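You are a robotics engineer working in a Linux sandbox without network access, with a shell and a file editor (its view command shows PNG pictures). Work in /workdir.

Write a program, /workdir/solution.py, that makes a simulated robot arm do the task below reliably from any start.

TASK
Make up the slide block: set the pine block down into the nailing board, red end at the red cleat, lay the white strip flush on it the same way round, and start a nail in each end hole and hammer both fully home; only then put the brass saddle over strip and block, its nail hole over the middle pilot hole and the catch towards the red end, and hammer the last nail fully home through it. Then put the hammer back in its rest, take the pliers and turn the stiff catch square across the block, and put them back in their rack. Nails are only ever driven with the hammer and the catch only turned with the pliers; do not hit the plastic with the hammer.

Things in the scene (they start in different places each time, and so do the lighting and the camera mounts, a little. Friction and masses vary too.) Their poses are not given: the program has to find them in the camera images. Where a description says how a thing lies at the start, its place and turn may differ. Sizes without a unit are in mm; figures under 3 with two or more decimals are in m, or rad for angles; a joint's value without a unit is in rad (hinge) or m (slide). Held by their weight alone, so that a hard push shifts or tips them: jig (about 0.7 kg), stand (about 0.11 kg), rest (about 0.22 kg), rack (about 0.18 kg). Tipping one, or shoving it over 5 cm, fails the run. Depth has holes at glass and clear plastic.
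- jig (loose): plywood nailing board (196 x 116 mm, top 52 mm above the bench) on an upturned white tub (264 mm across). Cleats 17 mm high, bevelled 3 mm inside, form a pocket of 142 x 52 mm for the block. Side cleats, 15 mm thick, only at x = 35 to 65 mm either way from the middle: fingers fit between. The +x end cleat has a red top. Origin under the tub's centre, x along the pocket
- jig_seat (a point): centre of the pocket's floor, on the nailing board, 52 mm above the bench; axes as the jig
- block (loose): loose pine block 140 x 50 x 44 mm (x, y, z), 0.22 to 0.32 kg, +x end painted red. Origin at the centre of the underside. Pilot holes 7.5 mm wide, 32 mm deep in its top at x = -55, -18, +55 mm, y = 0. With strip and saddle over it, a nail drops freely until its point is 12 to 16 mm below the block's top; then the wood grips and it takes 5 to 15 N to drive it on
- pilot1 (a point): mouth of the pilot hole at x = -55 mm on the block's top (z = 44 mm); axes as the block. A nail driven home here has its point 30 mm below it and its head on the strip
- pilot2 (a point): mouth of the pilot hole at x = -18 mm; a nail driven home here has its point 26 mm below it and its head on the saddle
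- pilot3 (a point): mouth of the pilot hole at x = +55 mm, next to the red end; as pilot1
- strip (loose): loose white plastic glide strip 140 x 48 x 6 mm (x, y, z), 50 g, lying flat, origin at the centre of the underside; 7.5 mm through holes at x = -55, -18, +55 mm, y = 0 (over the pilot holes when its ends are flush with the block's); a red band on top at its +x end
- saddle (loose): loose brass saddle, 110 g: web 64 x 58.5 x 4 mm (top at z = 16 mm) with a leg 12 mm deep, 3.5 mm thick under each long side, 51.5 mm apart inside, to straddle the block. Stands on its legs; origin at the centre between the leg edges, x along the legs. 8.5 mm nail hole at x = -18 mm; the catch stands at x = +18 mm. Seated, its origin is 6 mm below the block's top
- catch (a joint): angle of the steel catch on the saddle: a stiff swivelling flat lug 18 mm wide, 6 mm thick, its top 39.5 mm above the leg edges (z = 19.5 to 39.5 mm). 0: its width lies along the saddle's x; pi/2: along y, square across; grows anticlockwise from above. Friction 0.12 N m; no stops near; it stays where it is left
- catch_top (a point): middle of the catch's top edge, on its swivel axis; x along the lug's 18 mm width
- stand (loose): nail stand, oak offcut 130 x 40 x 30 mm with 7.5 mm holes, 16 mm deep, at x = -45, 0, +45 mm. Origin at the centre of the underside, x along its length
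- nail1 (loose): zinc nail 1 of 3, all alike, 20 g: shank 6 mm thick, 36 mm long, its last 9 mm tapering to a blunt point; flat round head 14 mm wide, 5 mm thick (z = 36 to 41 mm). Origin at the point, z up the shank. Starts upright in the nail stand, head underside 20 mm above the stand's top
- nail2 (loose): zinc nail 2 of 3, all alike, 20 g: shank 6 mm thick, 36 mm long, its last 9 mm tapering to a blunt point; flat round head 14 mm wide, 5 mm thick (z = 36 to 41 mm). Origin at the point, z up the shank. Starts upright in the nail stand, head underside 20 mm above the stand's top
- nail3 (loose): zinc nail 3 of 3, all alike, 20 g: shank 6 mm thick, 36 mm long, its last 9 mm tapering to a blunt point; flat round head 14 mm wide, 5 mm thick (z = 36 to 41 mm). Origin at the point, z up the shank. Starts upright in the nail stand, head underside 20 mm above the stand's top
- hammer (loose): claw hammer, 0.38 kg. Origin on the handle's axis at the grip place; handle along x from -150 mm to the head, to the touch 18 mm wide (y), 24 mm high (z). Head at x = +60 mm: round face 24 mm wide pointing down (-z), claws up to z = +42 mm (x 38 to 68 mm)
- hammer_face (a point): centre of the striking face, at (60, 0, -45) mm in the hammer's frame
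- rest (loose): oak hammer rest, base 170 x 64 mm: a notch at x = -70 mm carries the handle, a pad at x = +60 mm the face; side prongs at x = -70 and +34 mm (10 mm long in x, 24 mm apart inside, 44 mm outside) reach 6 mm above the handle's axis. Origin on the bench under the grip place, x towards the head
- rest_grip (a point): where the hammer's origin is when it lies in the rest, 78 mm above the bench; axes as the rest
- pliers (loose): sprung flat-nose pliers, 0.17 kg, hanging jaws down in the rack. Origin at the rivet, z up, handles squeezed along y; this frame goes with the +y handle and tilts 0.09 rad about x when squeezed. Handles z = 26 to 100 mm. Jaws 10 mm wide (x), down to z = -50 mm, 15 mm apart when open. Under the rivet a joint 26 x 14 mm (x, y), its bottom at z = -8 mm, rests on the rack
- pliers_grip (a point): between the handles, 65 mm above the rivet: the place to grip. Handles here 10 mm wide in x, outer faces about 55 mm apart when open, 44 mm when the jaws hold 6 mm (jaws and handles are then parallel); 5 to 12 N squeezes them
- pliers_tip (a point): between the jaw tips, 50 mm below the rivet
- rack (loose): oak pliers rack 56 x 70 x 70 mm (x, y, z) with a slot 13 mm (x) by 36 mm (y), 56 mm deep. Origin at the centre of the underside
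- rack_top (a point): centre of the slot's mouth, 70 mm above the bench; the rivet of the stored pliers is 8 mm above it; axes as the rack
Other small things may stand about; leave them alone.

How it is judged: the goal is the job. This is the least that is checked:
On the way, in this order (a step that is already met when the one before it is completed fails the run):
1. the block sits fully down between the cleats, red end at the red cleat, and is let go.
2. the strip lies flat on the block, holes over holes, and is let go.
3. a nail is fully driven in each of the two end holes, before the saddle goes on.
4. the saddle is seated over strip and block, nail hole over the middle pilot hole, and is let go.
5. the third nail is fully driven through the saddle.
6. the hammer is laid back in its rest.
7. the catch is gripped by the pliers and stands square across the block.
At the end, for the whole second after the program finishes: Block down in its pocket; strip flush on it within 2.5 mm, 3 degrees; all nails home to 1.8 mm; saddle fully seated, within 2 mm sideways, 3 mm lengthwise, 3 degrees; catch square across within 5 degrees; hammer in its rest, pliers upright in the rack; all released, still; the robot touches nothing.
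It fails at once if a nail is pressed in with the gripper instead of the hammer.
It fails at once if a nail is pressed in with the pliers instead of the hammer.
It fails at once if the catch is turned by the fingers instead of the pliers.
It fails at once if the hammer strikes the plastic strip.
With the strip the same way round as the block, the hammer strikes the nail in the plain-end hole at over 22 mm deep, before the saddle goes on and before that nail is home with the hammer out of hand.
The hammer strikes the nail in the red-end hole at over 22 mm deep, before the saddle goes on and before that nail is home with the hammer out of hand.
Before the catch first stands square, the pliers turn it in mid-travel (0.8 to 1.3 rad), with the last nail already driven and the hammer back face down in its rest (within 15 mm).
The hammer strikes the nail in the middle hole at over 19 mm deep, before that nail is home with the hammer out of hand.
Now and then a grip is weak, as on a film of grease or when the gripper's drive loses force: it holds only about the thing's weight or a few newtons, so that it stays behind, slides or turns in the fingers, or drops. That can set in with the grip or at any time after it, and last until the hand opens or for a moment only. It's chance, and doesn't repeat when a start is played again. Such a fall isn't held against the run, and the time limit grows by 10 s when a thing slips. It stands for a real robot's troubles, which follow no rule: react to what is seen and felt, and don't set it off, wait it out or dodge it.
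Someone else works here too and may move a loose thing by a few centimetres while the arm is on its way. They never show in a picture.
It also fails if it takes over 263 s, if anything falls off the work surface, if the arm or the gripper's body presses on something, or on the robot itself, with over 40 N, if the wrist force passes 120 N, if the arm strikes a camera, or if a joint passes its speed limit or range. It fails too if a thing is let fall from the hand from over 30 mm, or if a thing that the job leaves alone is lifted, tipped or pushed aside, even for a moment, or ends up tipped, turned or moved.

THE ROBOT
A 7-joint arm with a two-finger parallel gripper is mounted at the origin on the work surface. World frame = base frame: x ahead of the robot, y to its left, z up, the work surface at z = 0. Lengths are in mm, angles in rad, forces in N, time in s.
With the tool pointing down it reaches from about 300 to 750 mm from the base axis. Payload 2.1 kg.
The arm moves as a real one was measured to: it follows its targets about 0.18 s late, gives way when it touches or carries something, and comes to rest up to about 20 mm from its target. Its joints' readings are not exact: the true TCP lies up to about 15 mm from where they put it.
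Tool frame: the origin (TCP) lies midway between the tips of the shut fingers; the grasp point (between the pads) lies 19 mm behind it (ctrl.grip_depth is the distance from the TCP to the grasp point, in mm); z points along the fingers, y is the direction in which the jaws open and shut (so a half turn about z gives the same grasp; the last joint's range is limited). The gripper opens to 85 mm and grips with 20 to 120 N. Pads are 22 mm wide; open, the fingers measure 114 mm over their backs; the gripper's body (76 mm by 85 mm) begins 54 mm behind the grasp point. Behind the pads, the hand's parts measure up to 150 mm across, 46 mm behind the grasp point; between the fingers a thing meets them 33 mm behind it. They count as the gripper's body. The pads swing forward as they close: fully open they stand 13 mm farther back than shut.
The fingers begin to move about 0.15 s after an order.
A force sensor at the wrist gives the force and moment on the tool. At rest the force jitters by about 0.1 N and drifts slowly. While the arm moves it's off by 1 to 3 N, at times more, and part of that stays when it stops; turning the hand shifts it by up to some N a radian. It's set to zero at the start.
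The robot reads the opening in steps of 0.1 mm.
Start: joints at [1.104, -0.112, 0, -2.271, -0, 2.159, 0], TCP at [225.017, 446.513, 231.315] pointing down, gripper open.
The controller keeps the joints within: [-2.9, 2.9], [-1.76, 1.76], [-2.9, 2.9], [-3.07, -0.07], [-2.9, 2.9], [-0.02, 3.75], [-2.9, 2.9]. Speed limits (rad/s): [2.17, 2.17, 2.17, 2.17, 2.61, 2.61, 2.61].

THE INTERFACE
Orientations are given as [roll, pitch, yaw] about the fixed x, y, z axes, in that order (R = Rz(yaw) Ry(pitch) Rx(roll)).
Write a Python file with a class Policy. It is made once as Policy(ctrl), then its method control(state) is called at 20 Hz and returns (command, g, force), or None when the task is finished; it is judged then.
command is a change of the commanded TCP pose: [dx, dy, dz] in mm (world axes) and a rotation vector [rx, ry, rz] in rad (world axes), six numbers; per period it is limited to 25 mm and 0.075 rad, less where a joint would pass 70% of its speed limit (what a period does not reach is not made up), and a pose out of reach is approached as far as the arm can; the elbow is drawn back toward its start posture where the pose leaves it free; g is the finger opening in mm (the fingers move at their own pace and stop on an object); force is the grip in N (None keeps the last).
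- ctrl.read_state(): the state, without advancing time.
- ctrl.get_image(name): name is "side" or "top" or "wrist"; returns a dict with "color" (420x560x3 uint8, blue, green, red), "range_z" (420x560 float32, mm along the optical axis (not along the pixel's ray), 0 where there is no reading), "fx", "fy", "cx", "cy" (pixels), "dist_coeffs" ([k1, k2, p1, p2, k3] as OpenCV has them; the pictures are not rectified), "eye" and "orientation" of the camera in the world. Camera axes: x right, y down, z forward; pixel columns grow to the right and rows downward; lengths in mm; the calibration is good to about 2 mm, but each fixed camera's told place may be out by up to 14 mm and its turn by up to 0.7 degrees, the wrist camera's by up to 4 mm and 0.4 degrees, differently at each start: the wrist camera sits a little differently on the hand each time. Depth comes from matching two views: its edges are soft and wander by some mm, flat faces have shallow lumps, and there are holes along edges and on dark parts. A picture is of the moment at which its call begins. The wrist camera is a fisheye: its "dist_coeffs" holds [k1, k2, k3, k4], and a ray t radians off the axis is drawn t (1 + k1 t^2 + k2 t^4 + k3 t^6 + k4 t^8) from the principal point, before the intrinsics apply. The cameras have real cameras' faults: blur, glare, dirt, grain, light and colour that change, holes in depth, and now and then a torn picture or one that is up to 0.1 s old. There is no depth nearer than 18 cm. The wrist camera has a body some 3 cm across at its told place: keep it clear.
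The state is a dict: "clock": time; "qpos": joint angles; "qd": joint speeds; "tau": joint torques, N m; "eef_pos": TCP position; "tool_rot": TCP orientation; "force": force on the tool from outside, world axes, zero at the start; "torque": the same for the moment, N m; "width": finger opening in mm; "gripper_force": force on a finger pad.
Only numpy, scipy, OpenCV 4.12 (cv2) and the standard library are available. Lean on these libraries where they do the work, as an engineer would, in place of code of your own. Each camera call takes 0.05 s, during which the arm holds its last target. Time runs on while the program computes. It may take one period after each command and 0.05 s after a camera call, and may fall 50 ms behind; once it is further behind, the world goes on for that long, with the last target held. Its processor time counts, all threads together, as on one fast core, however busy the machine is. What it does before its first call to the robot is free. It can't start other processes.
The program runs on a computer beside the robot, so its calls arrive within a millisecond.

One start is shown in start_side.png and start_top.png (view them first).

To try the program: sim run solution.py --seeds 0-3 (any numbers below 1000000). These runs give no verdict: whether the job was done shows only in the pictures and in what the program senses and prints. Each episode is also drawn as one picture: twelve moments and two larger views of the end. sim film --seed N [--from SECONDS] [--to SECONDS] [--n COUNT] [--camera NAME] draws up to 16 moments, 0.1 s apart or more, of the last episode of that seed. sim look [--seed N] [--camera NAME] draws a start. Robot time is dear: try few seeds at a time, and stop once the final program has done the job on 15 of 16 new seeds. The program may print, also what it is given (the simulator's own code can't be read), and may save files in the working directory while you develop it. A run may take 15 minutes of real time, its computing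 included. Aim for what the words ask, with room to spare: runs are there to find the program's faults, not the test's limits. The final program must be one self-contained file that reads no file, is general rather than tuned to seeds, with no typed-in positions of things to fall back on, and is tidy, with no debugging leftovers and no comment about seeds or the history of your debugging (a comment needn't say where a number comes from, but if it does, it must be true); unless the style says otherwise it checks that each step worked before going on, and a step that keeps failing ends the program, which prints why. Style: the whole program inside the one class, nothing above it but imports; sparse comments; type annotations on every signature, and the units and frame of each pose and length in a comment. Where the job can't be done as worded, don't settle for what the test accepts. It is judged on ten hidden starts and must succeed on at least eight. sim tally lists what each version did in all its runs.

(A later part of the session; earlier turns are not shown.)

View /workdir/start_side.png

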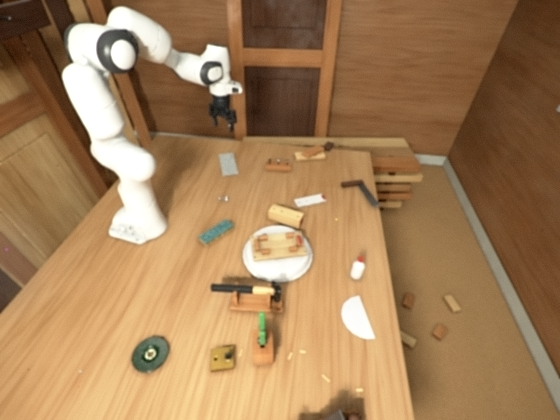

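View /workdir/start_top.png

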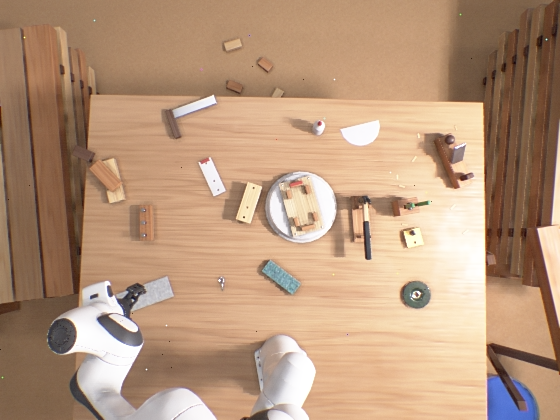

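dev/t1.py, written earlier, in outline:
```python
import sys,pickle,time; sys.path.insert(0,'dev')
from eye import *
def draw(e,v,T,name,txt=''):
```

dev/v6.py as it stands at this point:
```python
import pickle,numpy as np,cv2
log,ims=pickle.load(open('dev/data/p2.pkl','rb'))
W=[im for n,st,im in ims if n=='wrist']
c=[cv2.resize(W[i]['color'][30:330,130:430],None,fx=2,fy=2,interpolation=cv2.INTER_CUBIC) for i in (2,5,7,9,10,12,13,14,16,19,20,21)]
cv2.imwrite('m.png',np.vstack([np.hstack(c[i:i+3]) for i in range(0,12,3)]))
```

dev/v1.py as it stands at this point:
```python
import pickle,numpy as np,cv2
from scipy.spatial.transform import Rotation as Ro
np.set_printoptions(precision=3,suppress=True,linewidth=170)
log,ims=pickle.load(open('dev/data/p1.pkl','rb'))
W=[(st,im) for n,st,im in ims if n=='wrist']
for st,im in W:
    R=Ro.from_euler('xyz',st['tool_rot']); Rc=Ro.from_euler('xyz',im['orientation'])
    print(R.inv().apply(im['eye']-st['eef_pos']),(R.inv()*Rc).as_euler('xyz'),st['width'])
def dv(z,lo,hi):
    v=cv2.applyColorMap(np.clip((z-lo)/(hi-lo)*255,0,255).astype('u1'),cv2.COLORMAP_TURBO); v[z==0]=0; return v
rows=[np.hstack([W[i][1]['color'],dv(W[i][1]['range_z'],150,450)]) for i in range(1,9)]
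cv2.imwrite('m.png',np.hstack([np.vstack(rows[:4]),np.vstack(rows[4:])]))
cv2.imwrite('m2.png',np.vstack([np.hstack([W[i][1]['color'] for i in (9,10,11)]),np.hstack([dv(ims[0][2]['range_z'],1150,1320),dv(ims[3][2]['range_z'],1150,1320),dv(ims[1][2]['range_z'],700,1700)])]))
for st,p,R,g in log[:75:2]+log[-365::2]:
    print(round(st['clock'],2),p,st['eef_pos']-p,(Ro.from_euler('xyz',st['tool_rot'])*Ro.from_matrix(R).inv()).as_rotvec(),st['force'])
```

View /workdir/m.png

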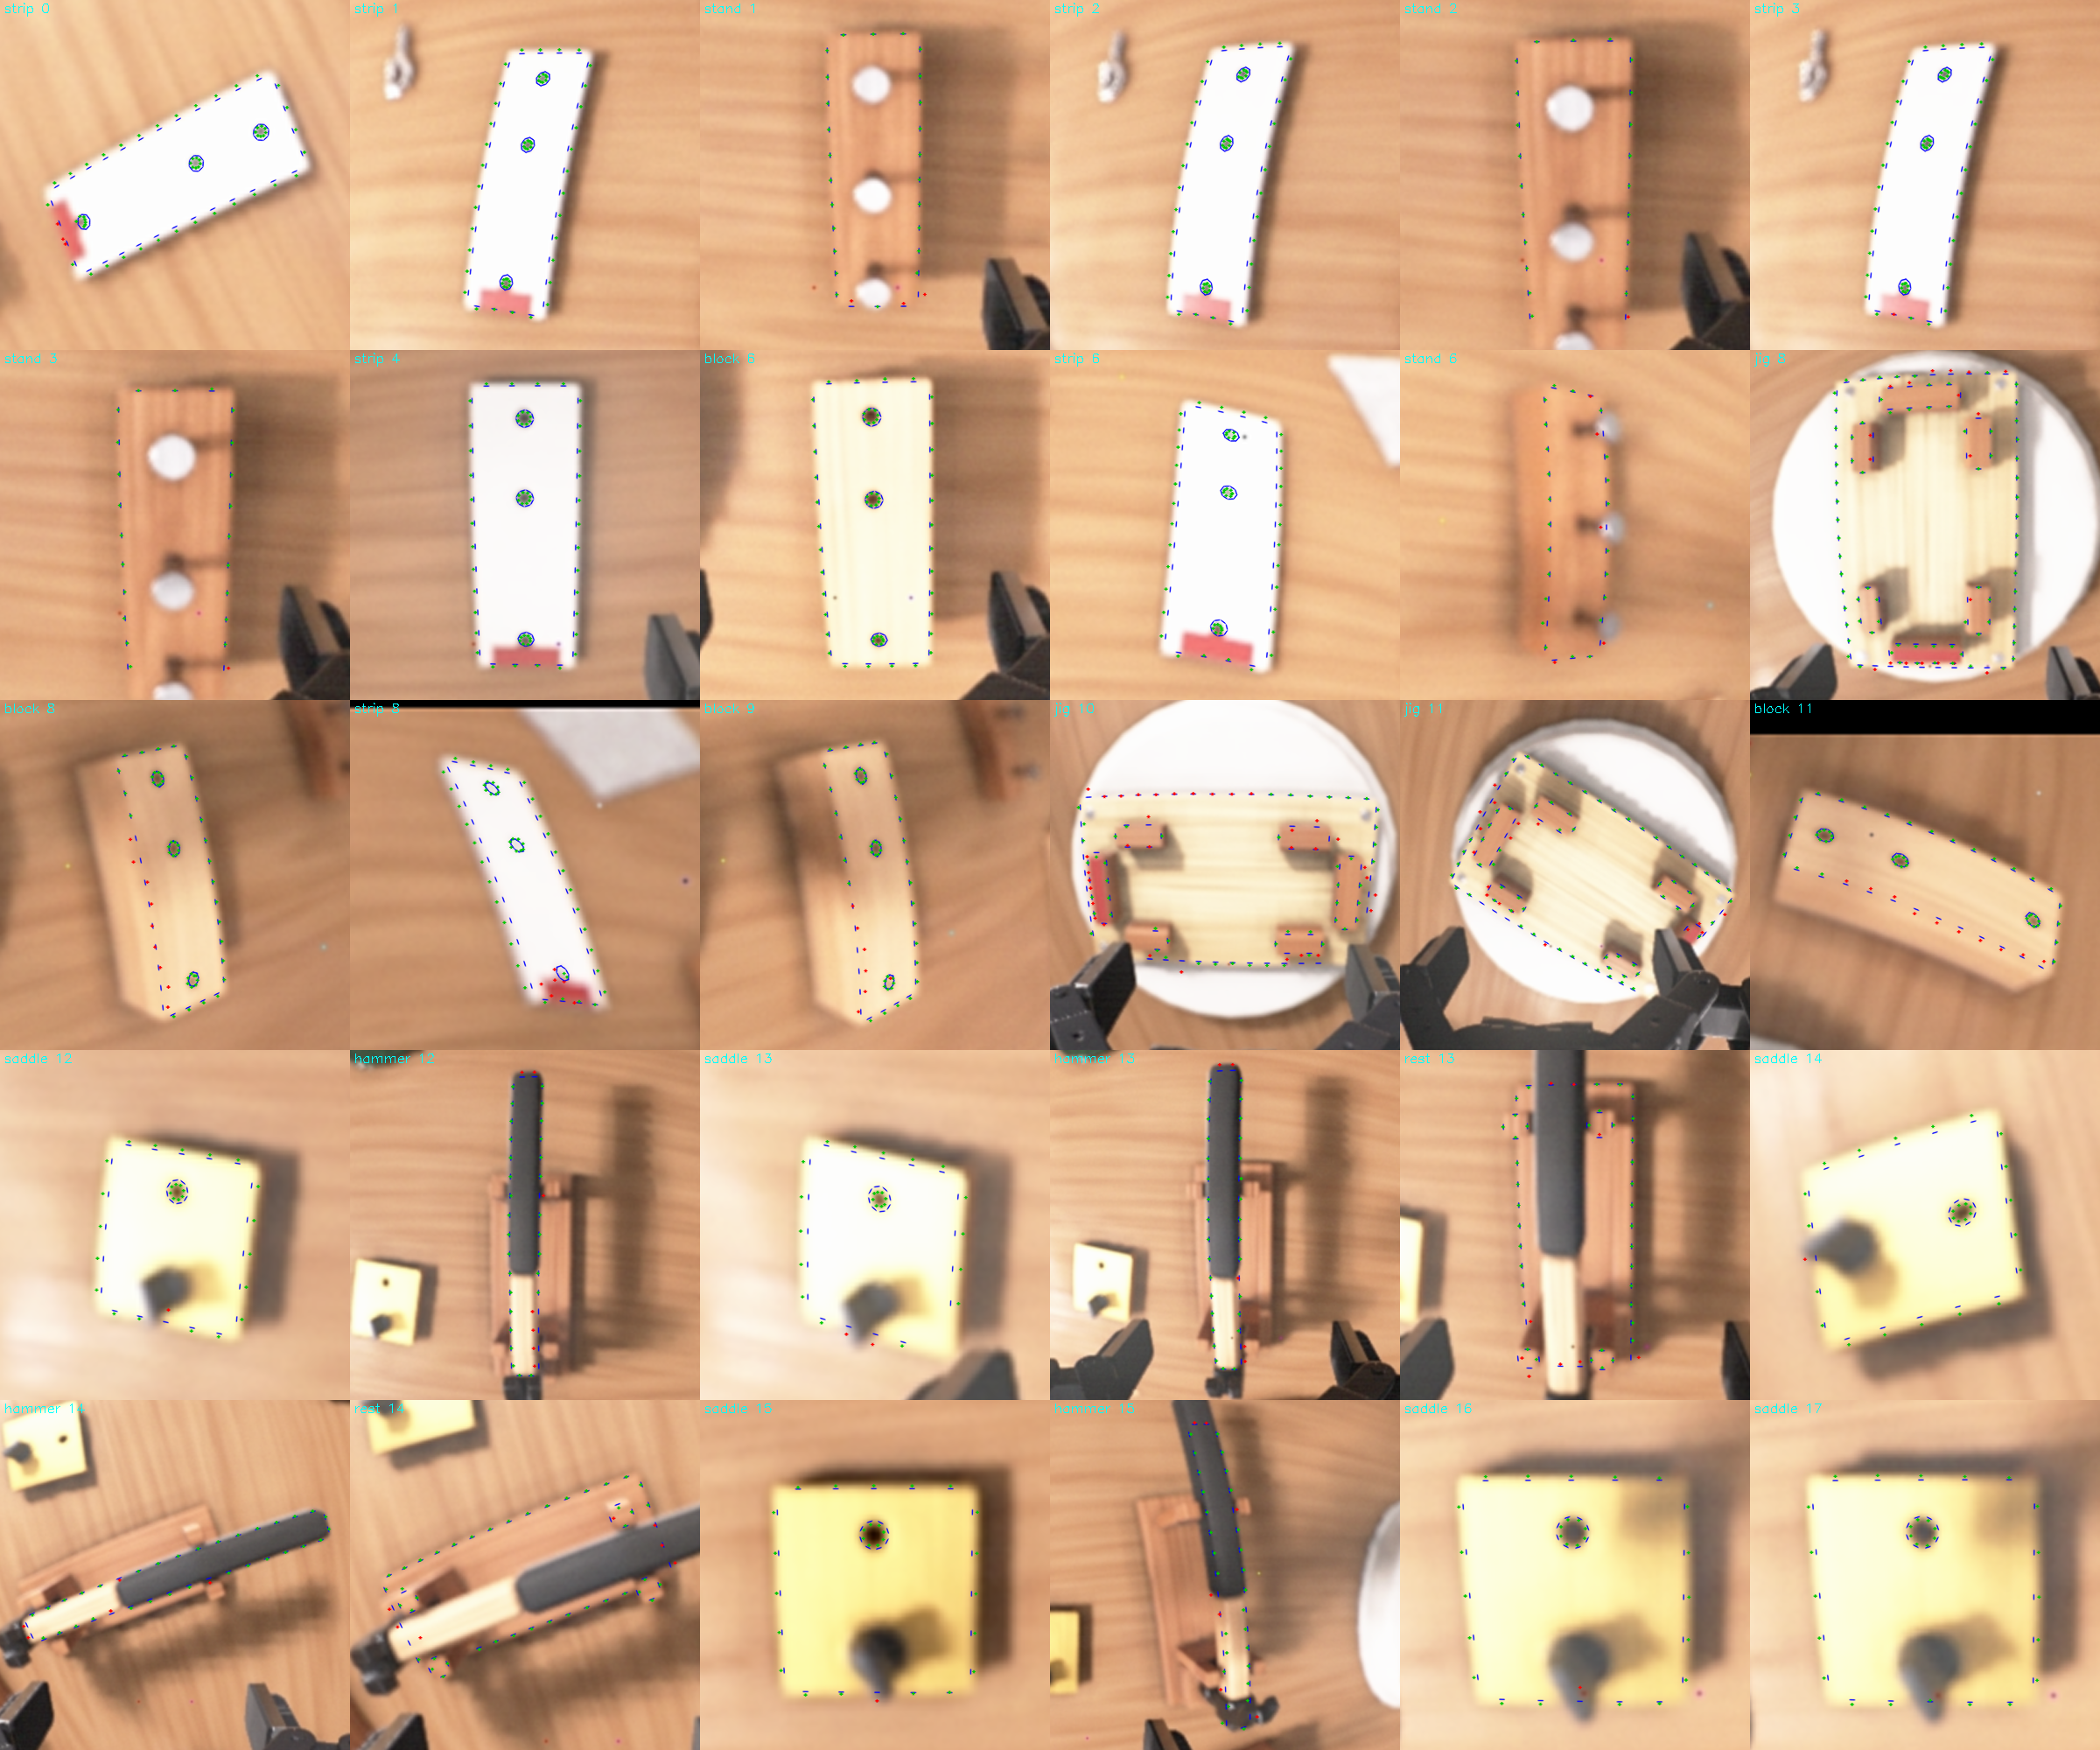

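```bash
cd /workdir; cat > dev/t2.py <<'E'
from t1 import *
log,ims=pickle.load(open('dev/data/p2.pkl','rb')); log,ims1=pickle.load(open('dev/data/p1.pkl','rb'))
V=[e.make_view(st,im) for n,st,im in ims+ims1[:-3] if n=='wrist']
e.calib=np.array([0,2.668,1.091,-14.949,9.947,-13.739,-13.567,-1259,-2401,-1654,0.516,6.987,1.525,-4.68])/1000
G=dict(jig=(482,8,-.29),block=(529,244,.03),strip=(336,322,-.1),saddle=(494,-450,-.1),stand=(441.6,460,.09))
if len(sys.argv)>1:
    for v in V: v.color=(v.color/255)**float(sys.argv[1])*255
obs=[]
for i,v in enumerate(V):
    e.place_view(v,True)
    for k,(name,g) in enumerate(G.items()):
        if np.hypot(*(v.cam[:2,3]-g[:2]))>.75*v.cam[2,3]: continue
        T,s=e.match_depth(v,name,e.pose(*g[:2],0,g[2]),20,.1)
        if s<.45: continue
        T2,q,sd=e.match_edges(v,name,T,[1.5,1.5,0,0,0,.02])
        if q<.7: continue
        b=e.models[name].boxes[0]; P=np.array([[b[0,0]*.7,0,b[2,1]],[b[0,1]*.7,0,b[2,1]]]); c=e.apply(np.linalg.inv(v.cam)@T2,P)
        obs.append((i,k,P,c/np.linalg.norm(c,axis=1,keepdims=True),name,e.dbg.bloom))
def f(x,show=False):
    r=[]; C=[e.camera(v.q,x) for v in V]
    for v,c in zip(V,C):
        r+=list((c[2,:3]-v.bench[:3])[:2]/3e-4)+[(c[2,3]-v.bench[3]*(1+x[13]))/.15]
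        if show: print('pl',(c[2,:3]-v.bench[:3])[:2]*1000,round(c[2,3]-v.bench[3]*(1+x[13]),2),round(c[2,3]))
    for i,k,P,d,name,bl in obs:
        l=x[15+3*k:18+3*k]; p=e.apply(e.pose(l[0],l[1],0,l[2]),P); t=np.arccos(d[:,2:]); d2=np.c_[d[:,:2]/np.sin(t)*np.sin(t*(1+x[14])),np.cos(t*(1+x[14]))]
        w=d2@C[i][:3,:3].T; hit=C[i][:3,3]+w*((p[:,2]-C[i][2,3])/w[:,2])[:,None]; r+=list((hit-p)[:,:2].ravel()/.3)
        if show: print(i,name,(hit-p)[:,:2].ravel(),round(bl,2))
    return np.r_[r,x[:7]/.02,x[7:10]/2.5,x[10:13]/.005,x[13]/.005,x[14]/.005]
s=least_squares(f,np.r_[e.calib,0,np.ravel(list(G.values()))],x_scale='jac',loss='soft_l1'); U=np.r_[[1e3]*7,1,1,1,[1e3]*5]
f(s.x,len(sys.argv)<2); print(s.cost); print(s.x[:15]*U); print(np.sqrt(np.diag(np.linalg.inv(s.jac.T@s.jac)))[:15]*U); print(s.x[15:])
e.calib=s.x[:14]; np.save('dev/data/cal0.npy',e.calib)
out=[]
for name,g,idx in [('jig',(*s.x[15:18],),(8,9,10,11)),('rest',(468.5,-323.5,.091),(12,13,14,18,19,20,21)),('rack',(643,-270,.24),(19,20,21)),('saddle',tuple(s.x[24:27]),(14,15,16,17))]:
    B=np.linalg.inv(e.pose(g[0],g[1],0,g[2])); img=np.zeros((1000,1000,3),'u1'); 
    for i in idx:
        v=e.place_view(V[i]); P=e.apply(B@v.cam,(e.rays*v.depth[...,None]*(1+e.calib[13])).reshape(-1,3)); m=(abs(P[:,1])<62)&(abs(P[:,0])<165)&(P[:,2]>2); P=P[m]; col=v.color.reshape(-1,3)[m]
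        o=np.argsort(P[:,2]); P=P[o]; col=col[o]; cm=cv2.applyColorMap((P[:,2:]*2).clip(0,255).astype('u1'),cv2.COLORMAP_TURBO)[:,0]
        img[(200-P[:,1]*3).astype(int),(500+P[:,0]*3).astype(int)]=cm
        m=abs(P[:,1])<(25 if name!='rack' else 99); img[(980-P[m,2]*3).astype(int),(500+P[m,0 if name!='rack' else 1]*3).astype(int)]=col[m]
    for k in range(-160,161,20): cv2.line(img,(500+3*k,0),(500+3*k,1000),(70,70,70)); cv2.putText(img,str(k),(490+3*k,410),0,.35,(255,255,255))
    for k in range(0,181,20): cv2.line(img,(0,980-3*k),(1000,980-3*k),(70,70,70)); cv2.putText(img,str(k),(0,980-3*k),0,.35,(255,255,255))
    for k in range(-60,61,20): cv2.line(img,(0,200-3*k),(1000,200-3*k),(70,70,70))
    out.append(img)
tile(out,2)
E
export PYTHONPATH=dev; python3 dev/t2.py 2.2; python3 dev/t2.py
```

View /workdir/m.png

```text
Traceback (most recent call last):
  File "/workdir/dev/t2.py", line 1, in <module>
    from t1 import *
  File "/workdir/dev/t1.py", line 2, in <module>
    from eye import *
  File "/workdir/dev/eye.py", line 2, in <module>
    import cv2
ModuleNotFoundError: No module named 'cv2'
Traceback (most recent call last):
  File "/workdir/dev/t2.py", line 1, in <module>
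    from t1 import *
  File "/workdir/dev/t1.py", line 2, in <module>
    from eye import *
  File "/workdir/dev/eye.py", line 2, in <module>
    import cv2
ModuleNotFoundError: No module named 'cv2'
```

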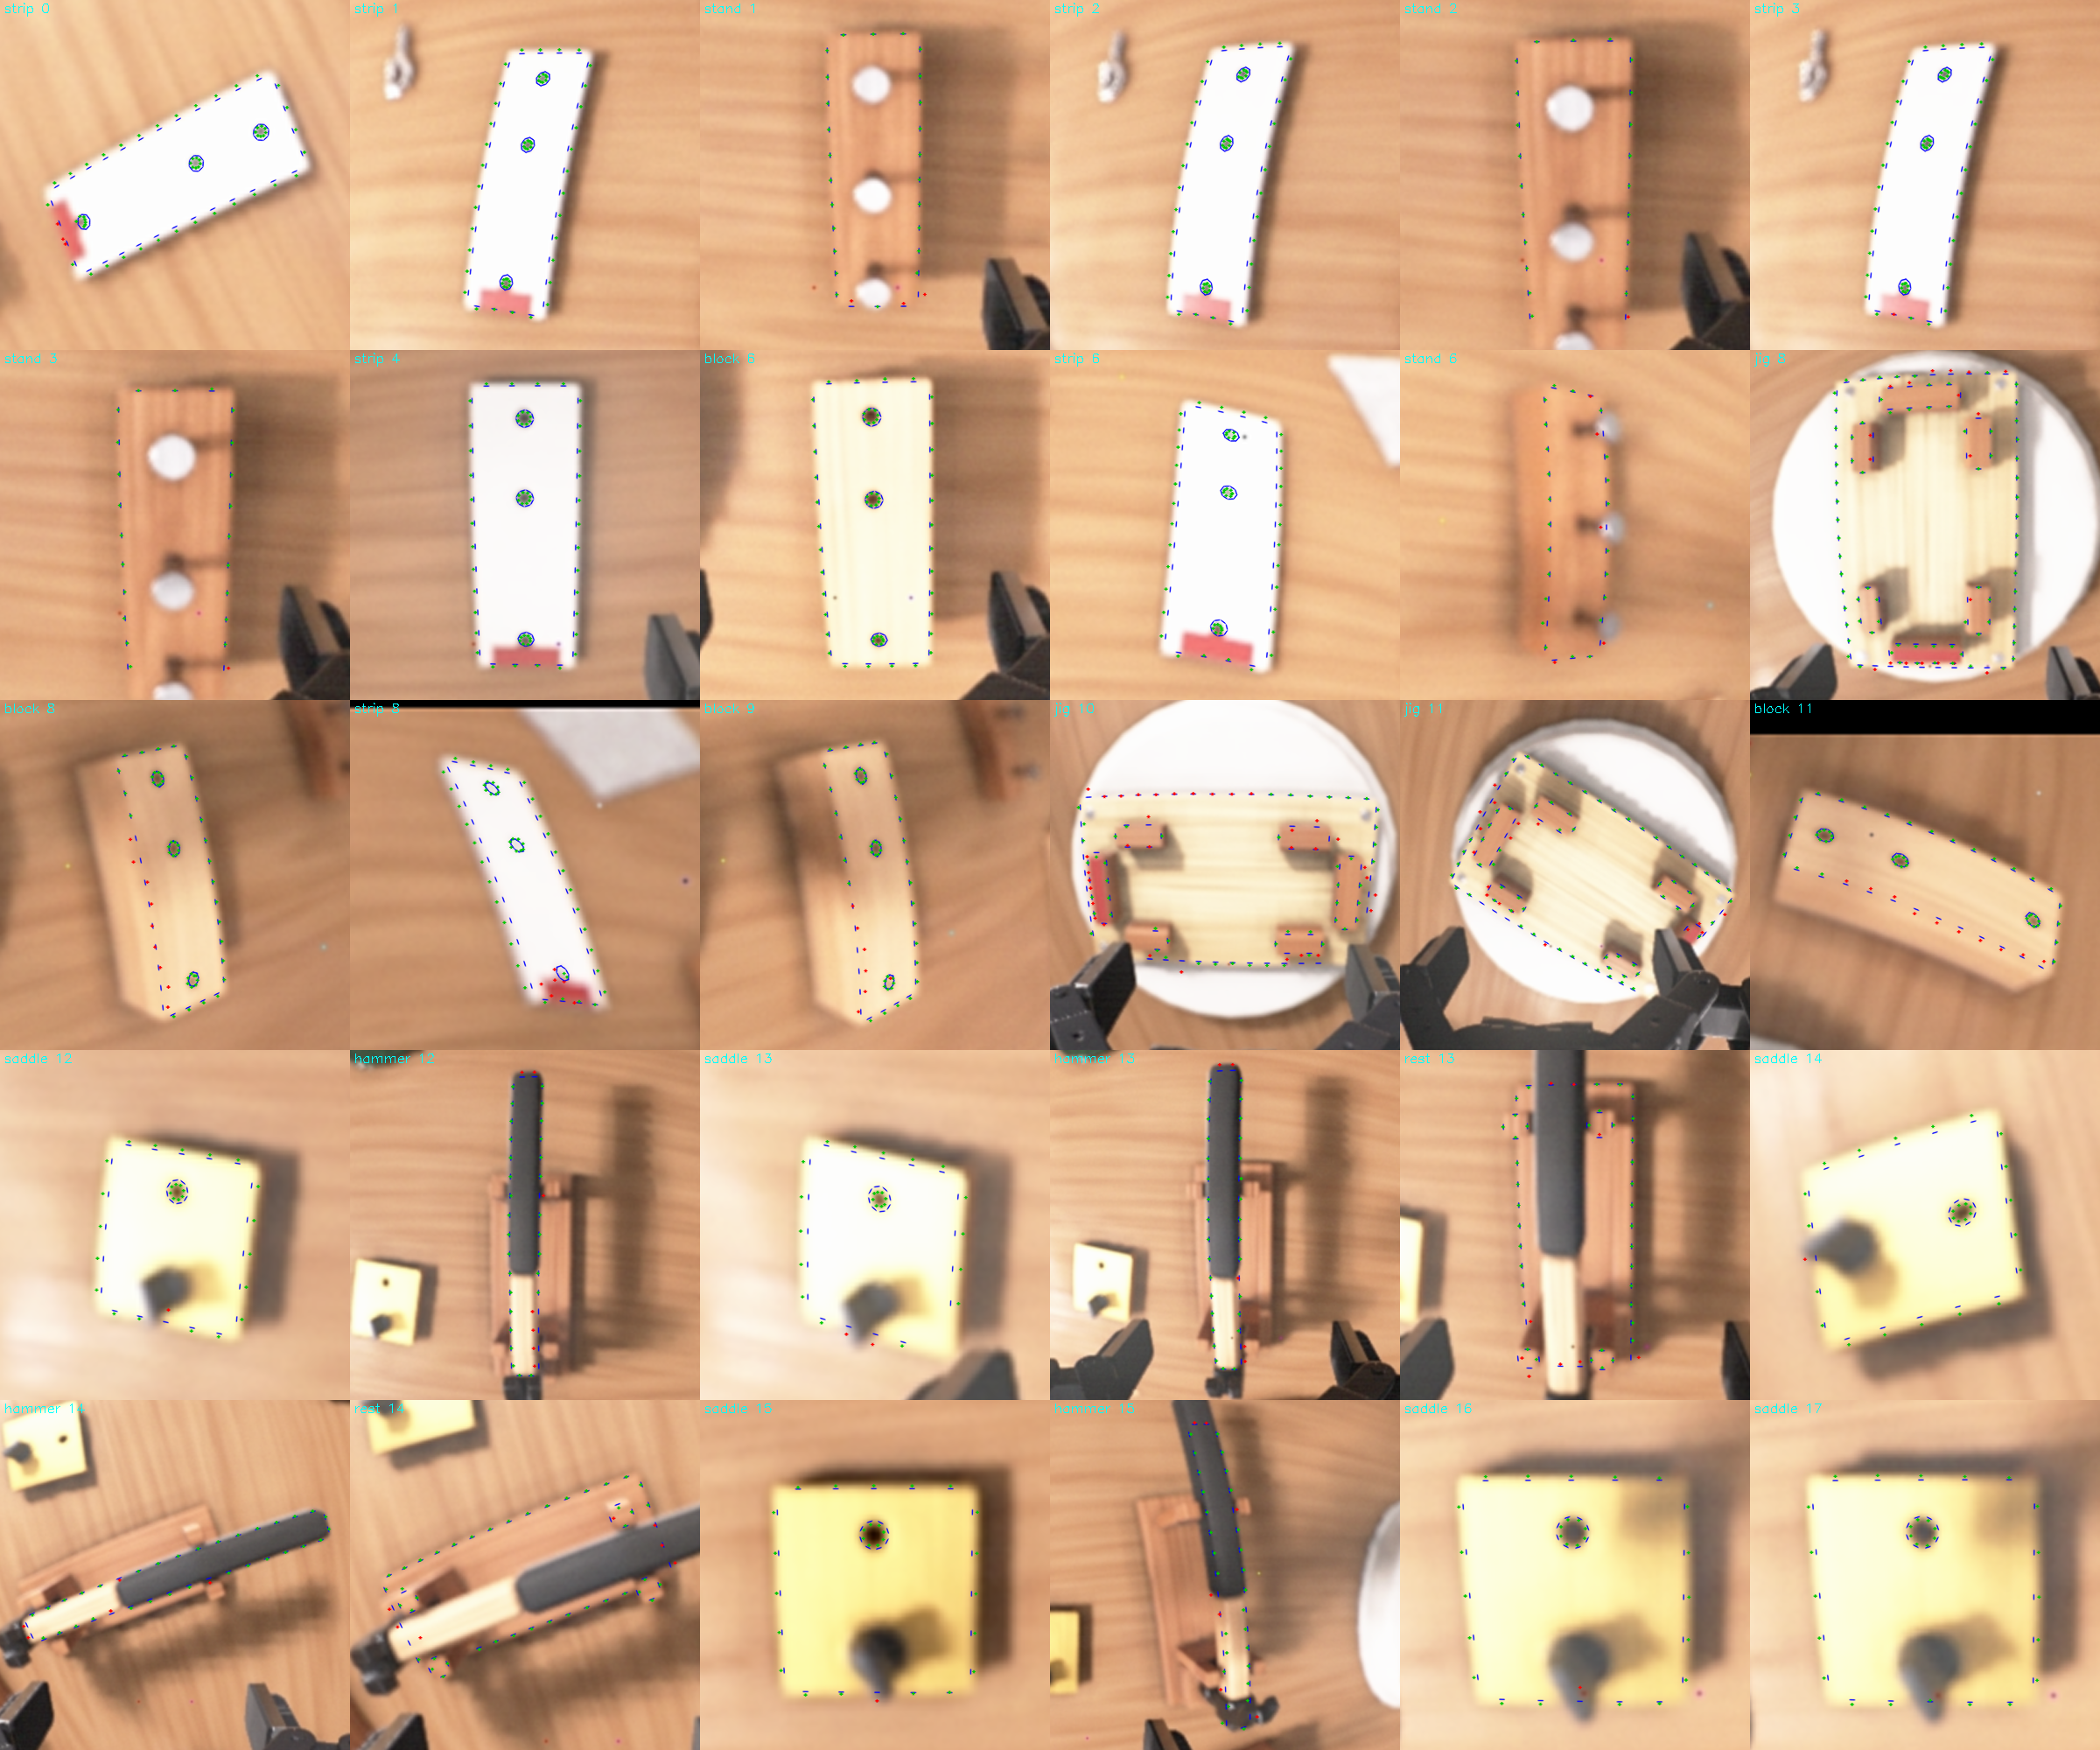

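```bash
cd /workdir; python3 dev/t2.py 2.2; python3 dev/t2.py
```

View /workdir/m.png

```text
83.18334929493857
[  0.14   3.91   1.79 -10.65   9.93 -17.13 -12.53  -2.57  -2.38  -1.21   0.64   7.29   1.19  -2.93   2.14]
[19.88  0.39  0.31  0.93  0.15  0.81  5.26  0.39  0.14  0.27  0.1   1.45  5.04  0.67  0.59]
[ 483.01    7.34   -0.29  529.52  244.07    0.03  336.82  322.66   -0.1   494.78 -451.64   -0.11  441.78  459.83    0.09]
pl [ 0.17 -0.47] -0.06 365
pl [0.27 0.35] 0.05 265
pl [0.22 0.47] 0.03 210
pl [0.28 0.32] 0.03 210
pl [-0.27 -0.2 ] -0.11 256
pl [-0.36  0.1 ] -0.19 176
pl [0.06 0.15] -0.03 255
pl [0.08 0.13] -0.06 206
pl [-0.15 -0.13] -0.05 286
pl [-0.05 -0.17] -0.06 236
pl [ 0.54 -0.35] -0.05 284
pl [-0.12 -0.19] -0.1 284
pl [-0.12 -0.12] 0.02 335
pl [ 0.02 -0.2 ] -0.02 275
pl [ 0.24 -0.05] -0.02 283
pl [-0.24  0.25] 0.14 284
pl [-0.18  0.29] 0.12 205
pl [-0.21  0.26] 0.14 204
pl [-0.2   0.23] 0.12 364
pl [-0.08  0.69] 0.19 364
pl [-0.13  0.57] 0.17 334
pl [-0.55  0.06] 0.21 351
pl [ 0.11 -0.46] -0.05 365
pl [-0.21 -0.05] -0.06 333
pl [-0.33 -0.6 ] -0.02 361
pl [-0.1  -0.37] -0.0 361
pl [ 0.35 -0.11] 0.0 359
pl [0.85 0.13] -0.1 282
pl [ 0.3  -0.61] -0.04 285
pl [ 0.39 -0.28] -0.03 252
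pl [ 0.36 -0.09] -0.05 252
0 strip [-0.44  0.09 -0.04  0.05] 0.94
1 strip [-0.11 -0.02  0.31 -0.13] 1.04
1 stand [0.01 0.17 0.4  0.41] -0.18
2 strip [-0.11  0.07  0.31 -0.18] 1.27
2 stand [-0.13  0.03  0.32  0.01] 0.01
3 strip [-0.25  0.02  0.18 -0.22] 1.21
3 stand [-0.04  0.04  0.4   0.09] -0.06
4 strip [-0.16 -0.05  0.18  0.06] 0.72
5 strip [-0.1  -0.12  0.24  0.05] 1.07
6 block [-0.28 -0.08  0.15 -0.04] 0.62
6 strip [-0.09 -0.03  0.41 -0.07] 1.44
7 block [-0.31  0.07  0.14 -0.15] 0.35
8 jig [-0.54  0.33 -0.11 -0.14] 0.24
8 block [-0.22 -0.1   0.23 -0.06] 0.15
11 jig [-0.16  0.51  0.33  0.33] -0.2
11 block [-0.06 -0.13  0.39 -0.18] 0.3
12 saddle [-0.18 -0.24  0.02 -0.08] 0.89
13 saddle [-0.34  0.02 -0.14  0.03] 1.23
14 saddle [-0.33  0.1  -0.14  0.08] 1.07
15 saddle [-0.19  0.14 -0.02 -0.14] 0.63
16 saddle [-0.19 -0.07  0.05  0.07] 0.87
17 saddle [-0.2  -0.09  0.05  0.13] 0.91
18 saddle [0.05 0.09 0.24 0.15] 0.52
19 saddle [ 0.26 -0.02  0.46 -0.21] 0.5
20 saddle [ 0.24 -0.    0.4  -0.61] 0.6
21 saddle [0.72 0.56 0.9  0.29] 0.41
22 strip [-0.45  0.11 -0.05  0.06] 0.84
23 block [-0.21 -0.07  0.23 -0.09] 0.35
23 strip [-0.04  0.11  0.33  0.14] 0.65
23 stand [-1.01 -0.49 -0.57 -1.31] 0.0
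24 jig [ 0.04 -0.26  0.5  -0.52] 0.22
24 block [ 0.23 -0.15  0.62  0.23] 0.22
25 saddle [-0.46 -0.02 -0.29 -0.17] 0.86
26 saddle [-0.09 -0.15  0.12  0.08] 0.78
27 jig [-0.27 -0.54  0.34 -0.32] 0.08
28 jig [-0.3   0.3   0.21  0.17] -0.12
29 block [-0.36  0.19  0.06  0.2 ] 0.45
29 strip [-0.31  0.14  0.18  0.1 ] 1.14
30 block [-0.48  0.36 -0.05  0.17] 0.38
30 strip [-0.22 -0.15  0.28 -0.08] 1.13
81.09661816509453
[  0.01   3.87   1.81 -11.08   9.93 -16.73 -12.52  -2.57  -2.36  -1.3    0.64   7.29   1.19  -3.06   2.16]
[19.87  0.39  0.3   0.93  0.15  0.8   5.26  0.39  0.14  0.26  0.1   1.45  5.04  0.67  0.58]
[ 482.9     7.21   -0.29  529.51  244.05    0.03  336.82  322.63   -0.1   494.72 -451.5    -0.11  441.79  459.8     0.09]
```

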